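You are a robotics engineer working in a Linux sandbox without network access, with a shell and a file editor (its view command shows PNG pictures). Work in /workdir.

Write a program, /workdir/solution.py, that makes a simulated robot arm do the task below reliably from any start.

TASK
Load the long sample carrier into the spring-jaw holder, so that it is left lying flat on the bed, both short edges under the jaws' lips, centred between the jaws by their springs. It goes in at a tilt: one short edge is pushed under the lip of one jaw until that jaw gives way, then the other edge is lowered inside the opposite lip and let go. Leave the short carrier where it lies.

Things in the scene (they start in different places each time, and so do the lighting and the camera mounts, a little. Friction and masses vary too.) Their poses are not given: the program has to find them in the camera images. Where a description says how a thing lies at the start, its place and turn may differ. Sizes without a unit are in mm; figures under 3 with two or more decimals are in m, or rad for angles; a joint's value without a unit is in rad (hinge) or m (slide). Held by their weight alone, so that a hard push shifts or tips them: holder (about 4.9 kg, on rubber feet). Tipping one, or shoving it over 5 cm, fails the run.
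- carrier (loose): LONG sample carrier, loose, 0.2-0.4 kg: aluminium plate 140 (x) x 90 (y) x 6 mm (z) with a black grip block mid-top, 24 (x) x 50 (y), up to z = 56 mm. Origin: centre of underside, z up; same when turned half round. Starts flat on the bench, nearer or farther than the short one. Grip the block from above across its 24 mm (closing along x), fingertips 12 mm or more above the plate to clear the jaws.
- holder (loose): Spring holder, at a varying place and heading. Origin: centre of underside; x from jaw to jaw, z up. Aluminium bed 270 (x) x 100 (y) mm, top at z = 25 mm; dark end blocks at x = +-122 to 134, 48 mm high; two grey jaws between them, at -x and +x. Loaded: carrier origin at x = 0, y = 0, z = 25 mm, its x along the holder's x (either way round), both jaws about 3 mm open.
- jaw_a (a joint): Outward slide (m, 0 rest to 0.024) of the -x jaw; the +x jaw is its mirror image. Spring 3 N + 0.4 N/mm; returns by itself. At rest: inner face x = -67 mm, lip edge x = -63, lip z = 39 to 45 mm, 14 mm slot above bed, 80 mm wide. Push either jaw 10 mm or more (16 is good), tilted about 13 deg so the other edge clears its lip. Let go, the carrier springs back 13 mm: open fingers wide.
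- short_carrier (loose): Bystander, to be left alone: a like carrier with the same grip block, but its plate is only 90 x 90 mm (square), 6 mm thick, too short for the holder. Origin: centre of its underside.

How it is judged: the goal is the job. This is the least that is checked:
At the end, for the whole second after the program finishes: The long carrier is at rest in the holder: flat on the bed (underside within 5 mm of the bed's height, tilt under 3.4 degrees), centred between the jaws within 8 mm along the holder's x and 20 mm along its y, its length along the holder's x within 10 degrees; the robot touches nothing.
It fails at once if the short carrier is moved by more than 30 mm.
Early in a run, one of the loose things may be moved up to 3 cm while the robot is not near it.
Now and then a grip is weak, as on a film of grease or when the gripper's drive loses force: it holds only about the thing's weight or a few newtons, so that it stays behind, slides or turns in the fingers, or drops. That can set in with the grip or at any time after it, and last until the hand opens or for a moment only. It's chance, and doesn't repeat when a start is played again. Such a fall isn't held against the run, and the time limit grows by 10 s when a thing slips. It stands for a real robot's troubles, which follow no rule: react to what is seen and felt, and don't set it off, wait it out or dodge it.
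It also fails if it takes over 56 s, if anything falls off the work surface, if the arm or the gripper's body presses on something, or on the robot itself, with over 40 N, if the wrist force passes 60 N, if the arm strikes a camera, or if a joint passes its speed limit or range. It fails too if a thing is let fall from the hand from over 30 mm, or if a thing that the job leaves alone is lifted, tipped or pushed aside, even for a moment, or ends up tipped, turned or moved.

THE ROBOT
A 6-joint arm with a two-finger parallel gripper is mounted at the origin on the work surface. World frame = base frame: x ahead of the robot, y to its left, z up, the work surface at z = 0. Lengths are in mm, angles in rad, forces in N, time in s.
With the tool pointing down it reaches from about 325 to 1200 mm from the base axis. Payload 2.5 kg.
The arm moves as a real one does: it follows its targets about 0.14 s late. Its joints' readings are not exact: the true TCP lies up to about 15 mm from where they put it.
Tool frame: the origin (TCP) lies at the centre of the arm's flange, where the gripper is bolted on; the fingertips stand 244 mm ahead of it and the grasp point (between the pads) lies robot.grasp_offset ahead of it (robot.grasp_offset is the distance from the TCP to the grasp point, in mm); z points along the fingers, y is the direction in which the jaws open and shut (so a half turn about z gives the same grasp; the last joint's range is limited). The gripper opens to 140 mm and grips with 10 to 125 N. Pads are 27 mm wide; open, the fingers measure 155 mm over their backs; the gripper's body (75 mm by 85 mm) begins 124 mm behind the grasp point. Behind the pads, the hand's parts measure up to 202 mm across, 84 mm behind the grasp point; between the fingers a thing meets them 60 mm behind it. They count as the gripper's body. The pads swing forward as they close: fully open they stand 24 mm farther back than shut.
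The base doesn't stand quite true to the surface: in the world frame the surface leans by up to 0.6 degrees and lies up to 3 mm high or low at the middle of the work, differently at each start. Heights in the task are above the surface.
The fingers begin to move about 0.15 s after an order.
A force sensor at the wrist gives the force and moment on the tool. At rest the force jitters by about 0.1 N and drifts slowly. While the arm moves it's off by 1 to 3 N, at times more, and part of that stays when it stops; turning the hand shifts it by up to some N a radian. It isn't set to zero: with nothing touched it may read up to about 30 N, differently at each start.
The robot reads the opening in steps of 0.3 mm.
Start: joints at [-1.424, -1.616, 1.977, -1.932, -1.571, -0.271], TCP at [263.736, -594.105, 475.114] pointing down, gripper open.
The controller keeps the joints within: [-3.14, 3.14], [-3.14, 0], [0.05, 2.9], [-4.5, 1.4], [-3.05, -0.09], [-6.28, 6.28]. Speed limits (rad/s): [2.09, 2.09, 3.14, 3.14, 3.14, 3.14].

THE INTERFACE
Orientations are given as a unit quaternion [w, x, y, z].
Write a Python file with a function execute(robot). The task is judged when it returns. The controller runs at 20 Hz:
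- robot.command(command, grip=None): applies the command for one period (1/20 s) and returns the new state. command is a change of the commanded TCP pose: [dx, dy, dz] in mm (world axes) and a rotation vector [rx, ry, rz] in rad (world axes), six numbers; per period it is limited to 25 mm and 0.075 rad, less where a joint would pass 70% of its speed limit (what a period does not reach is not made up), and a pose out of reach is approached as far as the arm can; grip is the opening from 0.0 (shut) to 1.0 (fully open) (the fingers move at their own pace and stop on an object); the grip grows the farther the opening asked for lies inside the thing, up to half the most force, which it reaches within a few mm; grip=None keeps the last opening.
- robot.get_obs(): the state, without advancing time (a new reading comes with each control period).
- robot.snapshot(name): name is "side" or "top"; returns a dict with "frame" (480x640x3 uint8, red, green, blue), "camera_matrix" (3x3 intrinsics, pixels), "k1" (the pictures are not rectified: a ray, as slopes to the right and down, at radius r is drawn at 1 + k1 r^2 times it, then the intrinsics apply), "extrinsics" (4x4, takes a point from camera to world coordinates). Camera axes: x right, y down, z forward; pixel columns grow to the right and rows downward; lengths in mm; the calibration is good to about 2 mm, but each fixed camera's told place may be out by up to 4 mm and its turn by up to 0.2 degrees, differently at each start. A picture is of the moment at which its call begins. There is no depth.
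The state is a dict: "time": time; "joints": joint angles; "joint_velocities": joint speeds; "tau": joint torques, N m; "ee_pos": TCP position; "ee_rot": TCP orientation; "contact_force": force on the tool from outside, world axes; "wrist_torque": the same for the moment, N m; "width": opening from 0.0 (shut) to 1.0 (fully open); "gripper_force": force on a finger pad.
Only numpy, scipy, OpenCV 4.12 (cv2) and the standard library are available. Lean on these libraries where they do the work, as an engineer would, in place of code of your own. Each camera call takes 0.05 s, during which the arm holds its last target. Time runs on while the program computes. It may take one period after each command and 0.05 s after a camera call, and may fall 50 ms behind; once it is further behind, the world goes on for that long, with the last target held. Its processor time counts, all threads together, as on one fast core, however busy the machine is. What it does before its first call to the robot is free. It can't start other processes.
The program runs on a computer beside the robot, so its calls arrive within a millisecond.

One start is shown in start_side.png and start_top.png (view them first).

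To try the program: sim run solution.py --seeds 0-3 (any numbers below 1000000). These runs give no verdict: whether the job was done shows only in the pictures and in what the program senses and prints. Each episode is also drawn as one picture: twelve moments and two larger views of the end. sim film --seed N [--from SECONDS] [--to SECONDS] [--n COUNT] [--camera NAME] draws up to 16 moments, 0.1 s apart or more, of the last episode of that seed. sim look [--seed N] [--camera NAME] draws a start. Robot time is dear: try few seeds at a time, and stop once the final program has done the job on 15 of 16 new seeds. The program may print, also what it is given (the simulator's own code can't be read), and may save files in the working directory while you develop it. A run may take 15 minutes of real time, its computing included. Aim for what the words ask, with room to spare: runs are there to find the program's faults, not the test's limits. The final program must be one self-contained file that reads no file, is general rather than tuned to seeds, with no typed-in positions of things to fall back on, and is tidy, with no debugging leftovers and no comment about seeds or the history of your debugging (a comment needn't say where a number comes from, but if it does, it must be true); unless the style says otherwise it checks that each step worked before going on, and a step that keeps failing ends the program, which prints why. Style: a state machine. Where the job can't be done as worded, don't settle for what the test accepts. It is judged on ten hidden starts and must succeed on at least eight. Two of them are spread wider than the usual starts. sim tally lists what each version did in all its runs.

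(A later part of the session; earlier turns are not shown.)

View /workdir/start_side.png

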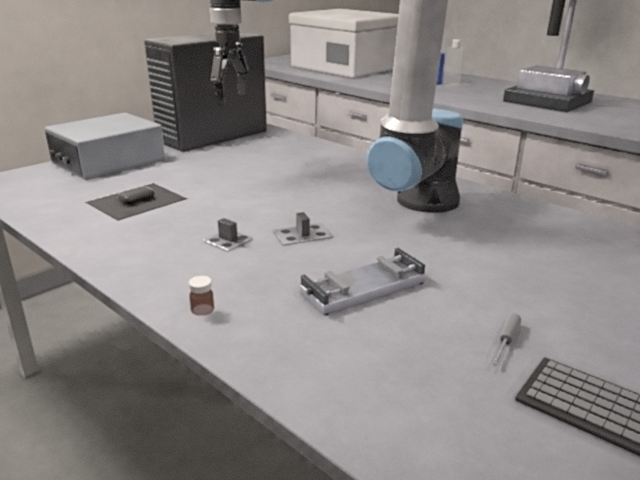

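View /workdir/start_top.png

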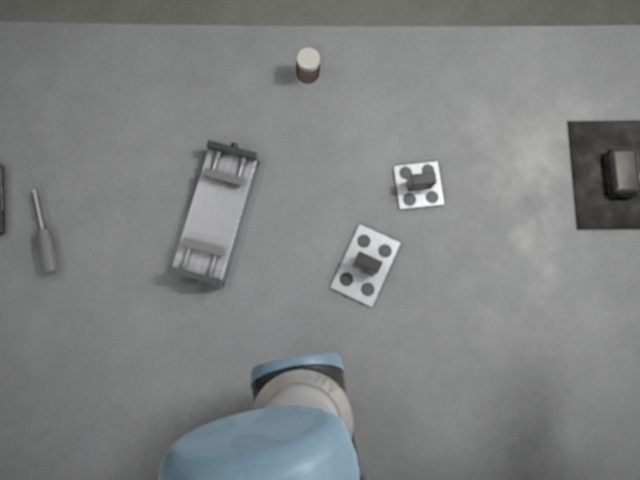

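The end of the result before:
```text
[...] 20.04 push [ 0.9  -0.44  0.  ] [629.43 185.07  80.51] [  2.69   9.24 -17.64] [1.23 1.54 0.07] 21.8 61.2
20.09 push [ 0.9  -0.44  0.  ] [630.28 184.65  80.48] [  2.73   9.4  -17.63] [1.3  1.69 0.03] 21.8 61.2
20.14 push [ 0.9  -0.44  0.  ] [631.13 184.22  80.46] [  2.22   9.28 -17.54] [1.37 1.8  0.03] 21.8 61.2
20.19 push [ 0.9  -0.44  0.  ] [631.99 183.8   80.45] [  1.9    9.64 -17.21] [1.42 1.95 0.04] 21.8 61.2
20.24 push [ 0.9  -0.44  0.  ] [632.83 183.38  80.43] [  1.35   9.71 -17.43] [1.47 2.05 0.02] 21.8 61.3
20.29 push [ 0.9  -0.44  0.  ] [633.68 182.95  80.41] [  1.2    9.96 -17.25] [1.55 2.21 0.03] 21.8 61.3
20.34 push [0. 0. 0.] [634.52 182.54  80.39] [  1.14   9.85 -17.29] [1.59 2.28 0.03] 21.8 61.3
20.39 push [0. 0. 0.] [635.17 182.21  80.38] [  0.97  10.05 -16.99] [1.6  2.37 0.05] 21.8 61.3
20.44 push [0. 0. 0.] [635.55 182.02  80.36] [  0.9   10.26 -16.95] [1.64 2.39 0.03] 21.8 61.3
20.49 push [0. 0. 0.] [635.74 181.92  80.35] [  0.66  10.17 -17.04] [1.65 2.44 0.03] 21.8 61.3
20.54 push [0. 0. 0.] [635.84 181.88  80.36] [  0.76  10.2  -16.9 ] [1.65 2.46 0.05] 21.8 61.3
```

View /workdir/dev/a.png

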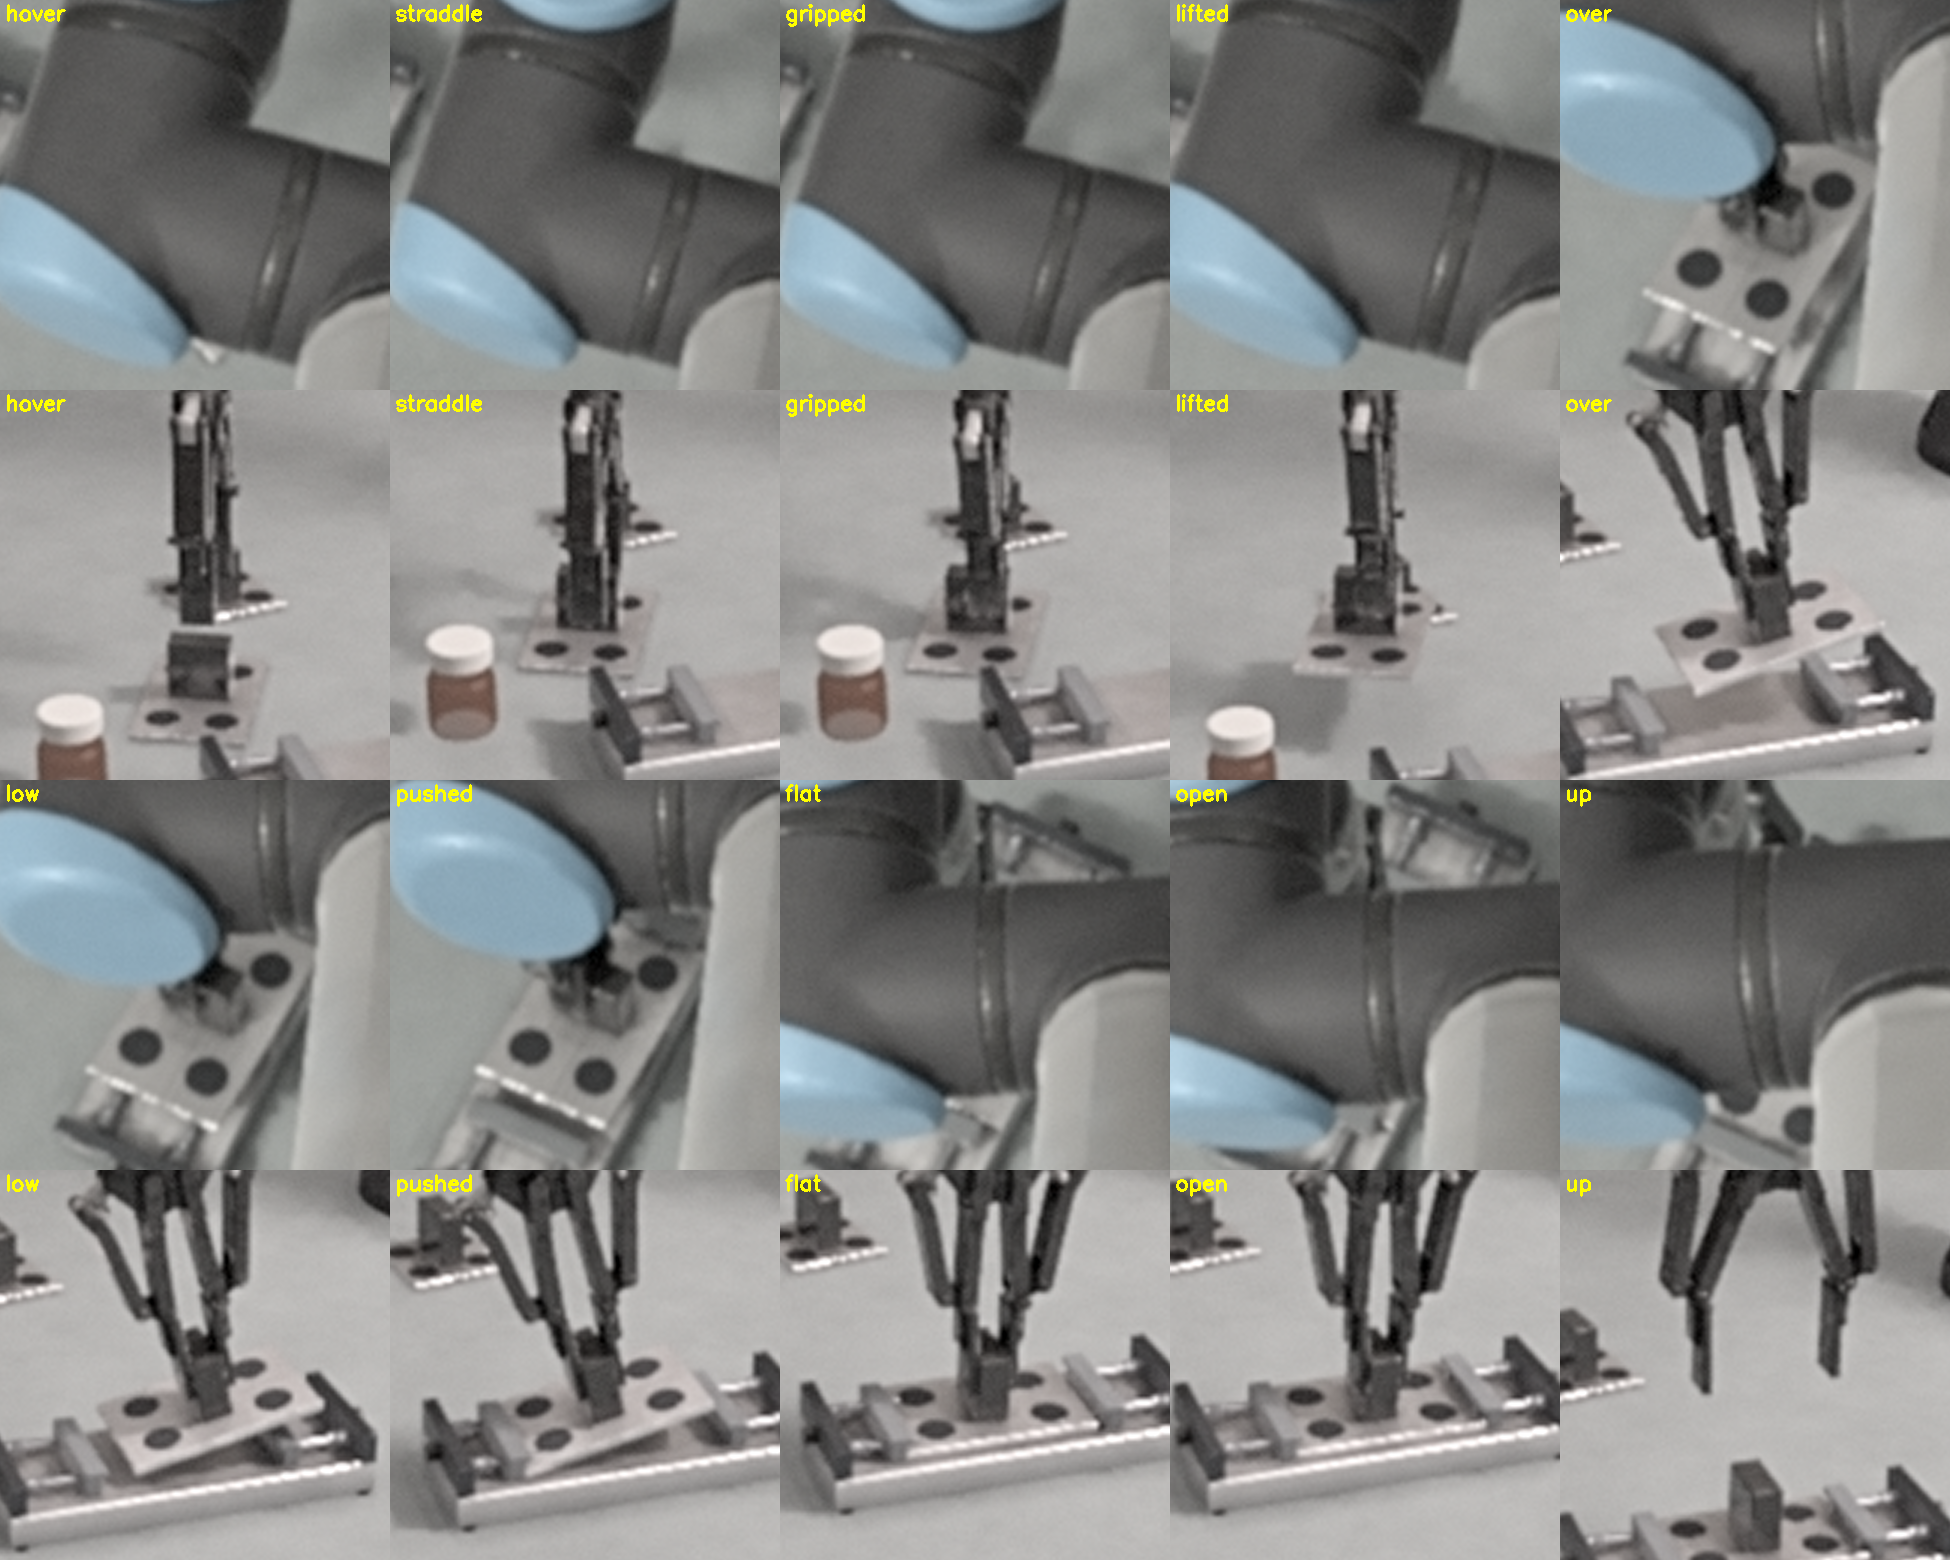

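```bash
cd /workdir; python3 dev/show.py dev/log_15187186704.pkl gripped lifted low pushed flat back open| cut -c1-150 | awk 'NR%3==0'; python3 dev/show.py dev/log_15187186704.pkl straddle | tail -30|head -24
```

View /workdir/dev/a.png

```text
9.34 gripped [0. 0. 0.] [ 585.32 -291.33   32.84] [ 0.29 -8.99  0.79] [0.17 0.01 0.02] 21.8 61.3
9.49 gripped [0. 0. 0.] [ 585.32 -291.33   32.84] [ 0.33 -8.86  0.76] [0.18 0.04 0.03] 21.8 61.3
9.74 gripped [0.  0.  2.1] [ 584.97 -291.04   33.06] [ 0.57 -9.46 -7.57] [ 0.07 -0.03  0.03] 21.8 60.9
9.89 gripped [0.   0.   4.18] [ 584.65 -290.77   37.77] [ 0.53 -9.62 -8.17] [ 0.08 -0.01  0.03] 21.8 60.9
10.04 gripped [0.   0.   5.34] [ 584.7  -290.81   48.81] [ 1.1  -9.62 -7.69] [ 0.08 -0.01  0.03] 21.8 60.9
10.19 gripped [0.   0.   5.34] [ 584.78 -290.88   63.81] [ 0.57 -8.91 -7.  ] [ 0.08 -0.03  0.02] 21.8 60.9
10.34 gripped [0.   0.   4.18] [ 584.86 -290.94   79.55] [  1.06 -10.01  -7.23] [ 0.08 -0.03  0.03] 21.8 60.9
10.49 gripped [0.  0.  2.1] [ 584.91 -290.98   92.59] [ 0.9  -9.65 -7.21] [ 0.09 -0.03  0.02] 21.8 60.9
10.64 lifted [0. 0. 0.] [ 584.94 -291.    100.1 ] [ 0.53 -9.72 -7.18] [ 0.07 -0.02  0.03] 21.8 60.9
10.79 lifted [0. 0. 0.] [ 584.85 -290.93  101.94] [ 0.55 -9.46 -7.41] [ 0.08 -0.02  0.03] 21.8 60.9
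11.04 lifted [0.01 0.68 0.02] [ 584.78 -290.87  102.15] [ 0.58 -9.7  -7.59] [0.05 0.   0.04] 21.8 60.9
11.19 lifted [0.07 4.71 0.16] [ 584.51 -288.42  102.24] [  0.35 -10.32  -7.28] [-0.1  -0.03  0.02] 21.8 60.9
11.34 lifted [0.12 8.48 0.27] [ 583.3  -277.    102.64] [ 0.5  -9.75 -7.37] [-0.11 -0.09  0.04] 21.8 60.9
11.49 lifted [ 0.16 11.81  0.35] [ 580.99 -254.9   103.43] [  0.75 -10.69  -8.  ] [-0.08 -0.11  0.02] 21.8 60.9
11.64 lifted [ 0.18 14.5   0.39] [ 577.67 -223.07  104.56] [  0.55 -10.98  -7.39] [-0.04 -0.14  0.05] 21.8 60.9
11.79 lifted [ 0.18 16.41  0.4 ] [ 573.49 -183.24  105.96] [ 1.64 -9.42 -7.45] [ 0.08 -0.22  0.02] 21.8 60.9
11.94 lifted [ 0.16 17.43  0.36] [ 568.66 -137.65  107.56] [  1.79 -10.12  -7.1 ] [ 0.13 -0.31  0.03] 21.8 60.9
12.09 lifted [ 0.13 17.49  0.31] [563.42 -88.82 109.27] [ 2.45 -8.99 -8.91] [ 0.24 -0.4   0.02] 21.8 60.9
12.24 lifted [ 0.09 16.57  0.24] [558.05 -39.46 111.  ] [ 1.51 -8.5  -6.94] [ 0.34 -0.48  0.03] 21.8 60.9
12.39 lifted [ 0.05 14.72  0.17] [552.85   7.72 112.67] [ 2.41 -8.97 -7.46] [ 0.43 -0.55  0.02] 21.5 60.9
12.54 lifted [ 0.02 12.05  0.11] [548.1   50.13 114.18] [ 1.48 -8.09 -6.93] [ 0.51 -0.6   0.02] 21.5 60.9
12.69 lifted [0.   8.69 0.06] [544.09  85.46 115.43] [ 1.62 -7.83 -7.  ] [ 0.6  -0.65 -0.  ] 21.5 61.0
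12.84 lifted [-0.    4.83  0.03] [541.07 111.74 116.36] [ 2.4  -7.33 -7.36] [ 0.65 -0.71 -0.02] 21.5 61.0
12.99 lifted [-0.   0.7  0. ] [539.23 127.53 116.91] [ 2.63 -8.08 -7.53] [ 0.67 -0.75 -0.01] 21.5 61.0
13.94 low [0. 0. 0.] [538.24 133.73  88.22] [ 2.23 -8.37 -8.29] [ 0.5  -0.77  0.03] 21.5 61.0
14.09 low [0. 0. 0.] [538.41 133.74  87.25] [ 2.26 -8.4  -7.57] [ 0.48 -0.77  0.02] 21.5 61.0
14.34 low [0. 0. 0.] [538.46 133.74  87.14] [ 2.27 -8.31 -7.56] [ 0.49 -0.76  0.01] 21.5 61.0
14.49 low [0. 0. 0.] [538.47 133.74  87.14] [ 2.33 -8.4  -7.45] [ 0.49 -0.76  0.01] 21.5 61.0
14.64 low [ 0.   0.  -0.6] [538.49 133.74  86.99] [ 2.28 -8.29 -7.33] [ 0.46 -0.76  0.03] 21.5 61.0
14.79 low [ 0.   0.  -0.6] [538.49 133.74  85.67] [ 2.48 -8.59 -7.57] [ 0.48 -0.75  0.03] 21.5 61.0
14.94 low [ 0.   0.  -0.6] [538.47 133.74  83.92] [ 2.03 -8.46 -7.73] [ 0.5  -0.75  0.01] 21.5 61.0
15.09 low [ 0.   0.  -0.6] [538.47 133.74  82.13] [ 2.3  -8.71 -7.46] [ 0.48 -0.74  0.03] 21.5 61.0
15.24 low [ 0.   0.  -0.6] [538.46 133.74  80.33] [ 2.38 -8.39 -7.83] [ 0.48 -0.76  0.04] 21.5 61.0
15.39 low [ 0.   0.  -0.6] [538.47 133.74  78.53] [ 2.43 -8.55 -7.57] [ 0.47 -0.75  0.02] 21.5 61.0
15.54 low [ 0.   0.  -0.6] [538.47 133.74  76.73] [ 2.25 -8.45 -7.73] [ 0.47 -0.75  0.04] 21.5 61.0
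15.69 low [ 0.   0.  -0.6] [538.47 133.74  74.93] [ 2.28 -8.39 -7.91] [ 0.48 -0.76  0.  ] 21.5 61.0
15.84 low [ 0.   0.  -0.6] [538.46 133.74  73.13] [ 2.14 -8.57 -7.79] [ 0.48 -0.76  0.02] 21.5 61.0
15.99 low [0. 0. 0.] [539.05 133.71  71.87] [-0.04 -8.94  7.58] [0.26 0.45 0.01] 21.8 62.2
16.14 low [0. 0. 0.] [539.64 133.69  71.58] [-0.78 -9.   12.49] [0.18 0.83 0.  ] 21.8 62.6
16.29 low [0.   0.   0.93] [539.7  133.7   71.63] [ 0.63 -8.65  9.92] [ 0.32  0.26 -0.01] 21.8 62.4
16.44 low [0.   0.   0.93] [538.91 133.74  72.82] [ 2.14 -8.43 -7.65] [ 0.48 -0.73  0.01] 21.5 61.0
19.74 pushed [0. 0. 0.] [576.31 151.34  74.9 ] [ -6.83 -12.99  -5.91] [-1.25  2.67 -0.38] 21.8 61.2
19.89 pushed [0. 0. 0.] [576.34 151.35  74.9 ] [ -6.7  -12.95  -6.1 ] [-1.28  2.65 -0.37] 21.8 61.2
20.14 pushed [-0.55 -0.25 -0.01] [576.35 151.33  74.89] [ -6.69 -13.    -6.03] [-1.28  2.63 -0.37] 21.8 61.2
20.29 pushed [-1.59 -0.73 -0.06] [576.17 151.24  74.55] [ -6.25 -12.75  -6.33] [-1.29  2.56 -0.38] 21.8 61.2
20.44 pushed [-2.45 -1.13 -0.16] [575.54 150.95  73.56] [ -5.56 -12.54  -6.46] [-1.28  2.51 -0.36] 21.8 61.2
20.59 pushed [-3.03 -1.39 -0.3 ] [574.47 150.46  71.89] [ -6.01 -13.26  -6.2 ] [-1.3   2.56 -0.39] 21.8 61.2
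20.74 pushed [-3.27 -1.5  -0.46] [573.18 149.86  69.74] [ -6.14 -13.    -6.02] [-1.36  2.61 -0.37] 21.8 61.3
20.89 pushed [-3.12 -1.43 -0.58] [571.81 149.22  67.31] [ -6.23 -13.72  -6.06] [-1.44  2.62 -0.38] 21.8 61.4
21.04 pushed [-2.64 -1.21 -0.59] [570.52 148.63  64.85] [ -6.1  -13.24  -5.64] [-1.49  2.68 -0.39] 21.8 61.4
21.19 pushed [-1.86 -0.85 -0.47] [569.45 148.14  62.67] [ -5.93 -13.08  -6.15] [-1.54  2.69 -0.41] 21.8 61.4
21.34 pushed [-0.89 -0.41 -0.24] [568.74 147.8   61.07] [ -5.96 -13.2   -5.93] [-1.59  2.73 -0.43] 21.8 61.4
21.49 flat [0. 0. 0.] [568.27 147.62  60.14] [ -6.09 -13.26  -6.08] [-1.62  2.73 -0.46] 21.8 61.4
21.64 flat [0. 0. 0.] [568.2  147.57  59.92] [ -5.85 -13.16  -5.94] [-1.62  2.82 -0.46] 21.8 61.4
21.89 flat [0. 0. 0.] [568.21 147.57  59.89] [ -6.11 -13.27  -5.96] [-1.65  2.89 -0.46] 21.8 61.4
22.04 flat [0. 0. 0.] [568.2  147.57  59.88] [ -6.04 -13.2   -5.93] [-1.66  2.87 -0.45] 21.8 61.4
22.19 flat [0. 0. 0.] [568.21 147.57  59.89] [ -6.04 -13.22  -5.85] [-1.64  2.86 -0.46] 21.8 61.4
22.34 flat [ 0.   0.  -0.4] [568.22 147.61  59.57] [ -6.4  -12.68  -5.56] [-1.42  2.96 -0.42] 21.8 61.5
22.49 flat [ 0.   0.  -0.4] [568.23 147.62  58.55] [ -6.98 -13.13  -2.69] [-1.41  3.01 -0.42] 21.8 61.8
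22.64 flat [0. 0. 0.] [568.75 147.63  57.95] [ -8.52 -13.05   4.38] [-1.11  3.22 -0.38] 21.8 62.4
22.79 flat [0. 0. 0.] [568.96 147.66  57.85] [ -8.72 -12.65   5.69] [-0.97  3.3  -0.36] 21.8 62.5
22.94 back [-0.65 -0.29  0.07] [568.86 147.63  57.87] [ -5.37 -10.83   2.23] [-0.46  2.26 -0.39] 21.8 62.2
23.09 back [-1.18 -0.53  0.13] [567.25 146.92  57.98] [ -4.72 -10.96  -0.06] [-0.62  2.02 -0.38] 21.8 62.0
23.24 back [-1.27 -0.57  0.14] [563.91 145.47  58.21] [ -3.07 -11.9   -2.91] [-0.84  1.66 -0.36] 21.8 61.7
23.39 back [-0.87 -0.39  0.09] [560.08 143.87  58.48] [ 0.58 -9.68 -8.21] [-0.19  0.39 -0.29] 21.5 61.4
23.54 back [-0.14 -0.06  0.01] [557.42 142.75  58.82] [ 2.17 -8.5  -8.97] [ 0.16 -0.24 -0.3 ] 21.5 61.4
23.69 open [0. 0. 0.] [556.48 142.33  59.01] [ 2.87 -8.16 -9.06] [ 0.33 -0.44 -0.3 ] 21.5 61.4
23.84 open [0. 0. 0.] [556.33 142.26  59.02] [ 2.94 -8.28 -9.18] [ 0.35 -0.48 -0.3 ] 21.5 61.4
24.09 open [0. 0. 0.] [556.31 142.25  59.02] [ 3.06 -8.12 -9.18] [ 0.34 -0.51 -0.31] 21.5 61.4
24.24 open [0. 0. 0.] [556.57 142.19  59.29] [ 1.7  -8.73 -3.83] [ 0.07 -0.03  0.  ] 56.6 0.0
24.39 open [0. 0. 0.] [556.59 142.19  59.31] [ 1.64 -8.64 -3.95] [ 0.07 -0.02  0.01] 83.9 0.0
24.54 open [0. 0. 0.] [556.58 142.19  59.31] [ 1.75 -8.69 -4.  ] [ 0.05 -0.03  0.01] 83.9 0.0
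24.69 open [0. 0. 0.] [556.58 142.19  59.31] [ 1.7  -8.63 -4.03] [ 0.06 -0.05  0.01] 83.9 0.0
24.84 open [0.   0.   5.96] [556.39 142.19  60.92] [ 1.54 -8.73 -5.24] [ 0.05 -0.04  0.01] 83.9 0.0
24.99 open [ 0.    0.   10.57] [556.29 142.19  74.98] [ 2.39 -9.02 -5.93] [ 0.06 -0.   -0.01] 83.9 0.0
25.14 open [ 0.    0.   10.57] [556.67 142.18 102.82] [ 2.43 -8.72 -3.79] [ 0.08 -0.04  0.02] 83.9 0.0
25.29 open [0.   0.   5.96] [557.02 142.18 133.41] [ 1.78 -8.83 -2.86] [ 0.07 -0.04  0.01] 83.9 0.0
7.74 straddle [0. 0. 0.] [ 585.01 -291.08   32.46] [ 0.68 -9.42 -4.14] [ 0.04 -0.04  0.02] 60.2 0.0
7.79 straddle [0. 0. 0.] [ 585.01 -291.08   32.47] [ 0.6  -9.48 -4.23] [ 0.03 -0.05  0.03] 58.0 0.0
7.84 straddle [0. 0. 0.] [ 585.01 -291.08   32.47] [ 0.61 -9.36 -4.18] [ 0.03 -0.02  0.02] 56.0 0.0
7.89 straddle [0. 0. 0.] [ 585.01 -291.08   32.47] [ 0.67 -9.47 -4.14] [ 0.03 -0.04  0.04] 54.1 0.0
7.94 straddle [0. 0. 0.] [ 585.01 -291.08   32.46] [ 0.68 -9.44 -4.17] [ 0.01 -0.03  0.02] 52.2 0.0
7.99 straddle [0. 0. 0.] [ 585.01 -291.08   32.46] [ 0.72 -9.39 -4.08] [ 0.02 -0.04  0.03] 50.0 0.0
8.04 straddle [0. 0. 0.] [ 585.01 -291.09   32.47] [ 0.61 -9.54 -4.12] [ 0.03 -0.03  0.01] 48.0 0.0
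8.09 straddle [0. 0. 0.] [ 585.01 -291.08   32.46] [ 0.63 -9.46 -4.06] [ 0.03 -0.03  0.01] 46.1 0.0
8.14 straddle [0. 0. 0.] [ 585.01 -291.08   32.47] [ 0.67 -9.42 -4.16] [ 0.03 -0.04  0.04] 44.2 0.0
8.19 straddle [0. 0. 0.] [ 585.01 -291.08   32.46] [ 0.59 -9.33 -4.19] [ 0.05 -0.03  0.01] 42.0 0.0
8.24 straddle [0. 0. 0.] [ 585.01 -291.08   32.46] [ 0.58 -9.46 -4.11] [ 0.04 -0.03  0.02] 40.0 0.0
8.29 straddle [0. 0. 0.] [ 585.01 -291.08   32.46] [ 0.63 -9.38 -4.12] [ 0.04 -0.04  0.04] 38.1 0.0
8.34 straddle [0. 0. 0.] [ 585.01 -291.08   32.46] [ 0.78 -9.46 -4.15] [ 0.05 -0.02  0.05] 36.2 0.0
8.39 straddle [0. 0. 0.] [ 585.04 -291.08   32.48] [ 1.03 -9.43 -4.13] [ 0.06 -0.13  0.04] 33.9 0.1
8.44 straddle [0. 0. 0.] [ 585.08 -291.11   32.52] [ 0.51 -9.29 -4.25] [ 0.03 -0.02  0.03] 32.0 0.0
8.49 straddle [0. 0. 0.] [ 585.07 -291.1    32.5 ] [ 0.89 -9.2  -3.96] [ 0.07 -0.12  0.03] 30.1 0.2
8.54 straddle [0. 0. 0.] [ 585.1  -291.13   32.54] [ 0.47 -9.26 -4.27] [ 0.05 -0.05  0.02] 28.2 0.0
8.59 straddle [0. 0. 0.] [ 585.07 -291.1    32.51] [ 0.78 -9.31 -3.88] [ 0.08 -0.14  0.02] 25.9 0.1
8.64 straddle [0. 0. 0.] [ 585.1  -291.14   32.55] [ 0.4  -9.4  -3.22] [0.02 0.03 0.02] 24.0 1.1
8.69 straddle [0. 0. 0.] [ 585.2  -291.23   32.68] [ 0.69 -9.58 -2.59] [-0.04 -0.09  0.03] 22.9 26.6
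8.74 straddle [0. 0. 0.] [ 585.29 -291.3    32.8 ] [ 0.33 -9.1   0.39] [0.11 0.04 0.03] 22.1 53.2
8.79 straddle [0. 0. 0.] [ 585.32 -291.33   32.83] [ 0.37 -8.93  0.71] [0.15 0.02 0.03] 21.8 61.3
8.84 straddle [0. 0. 0.] [ 585.32 -291.33   32.84] [ 0.35 -8.93  0.87] [0.17 0.04 0.03] 21.8 61.3
8.89 straddle [0. 0. 0.] [ 585.32 -291.33   32.83] [ 0.41 -9.04  0.82] [0.18 0.02 0.04] 21.8 61.3
```

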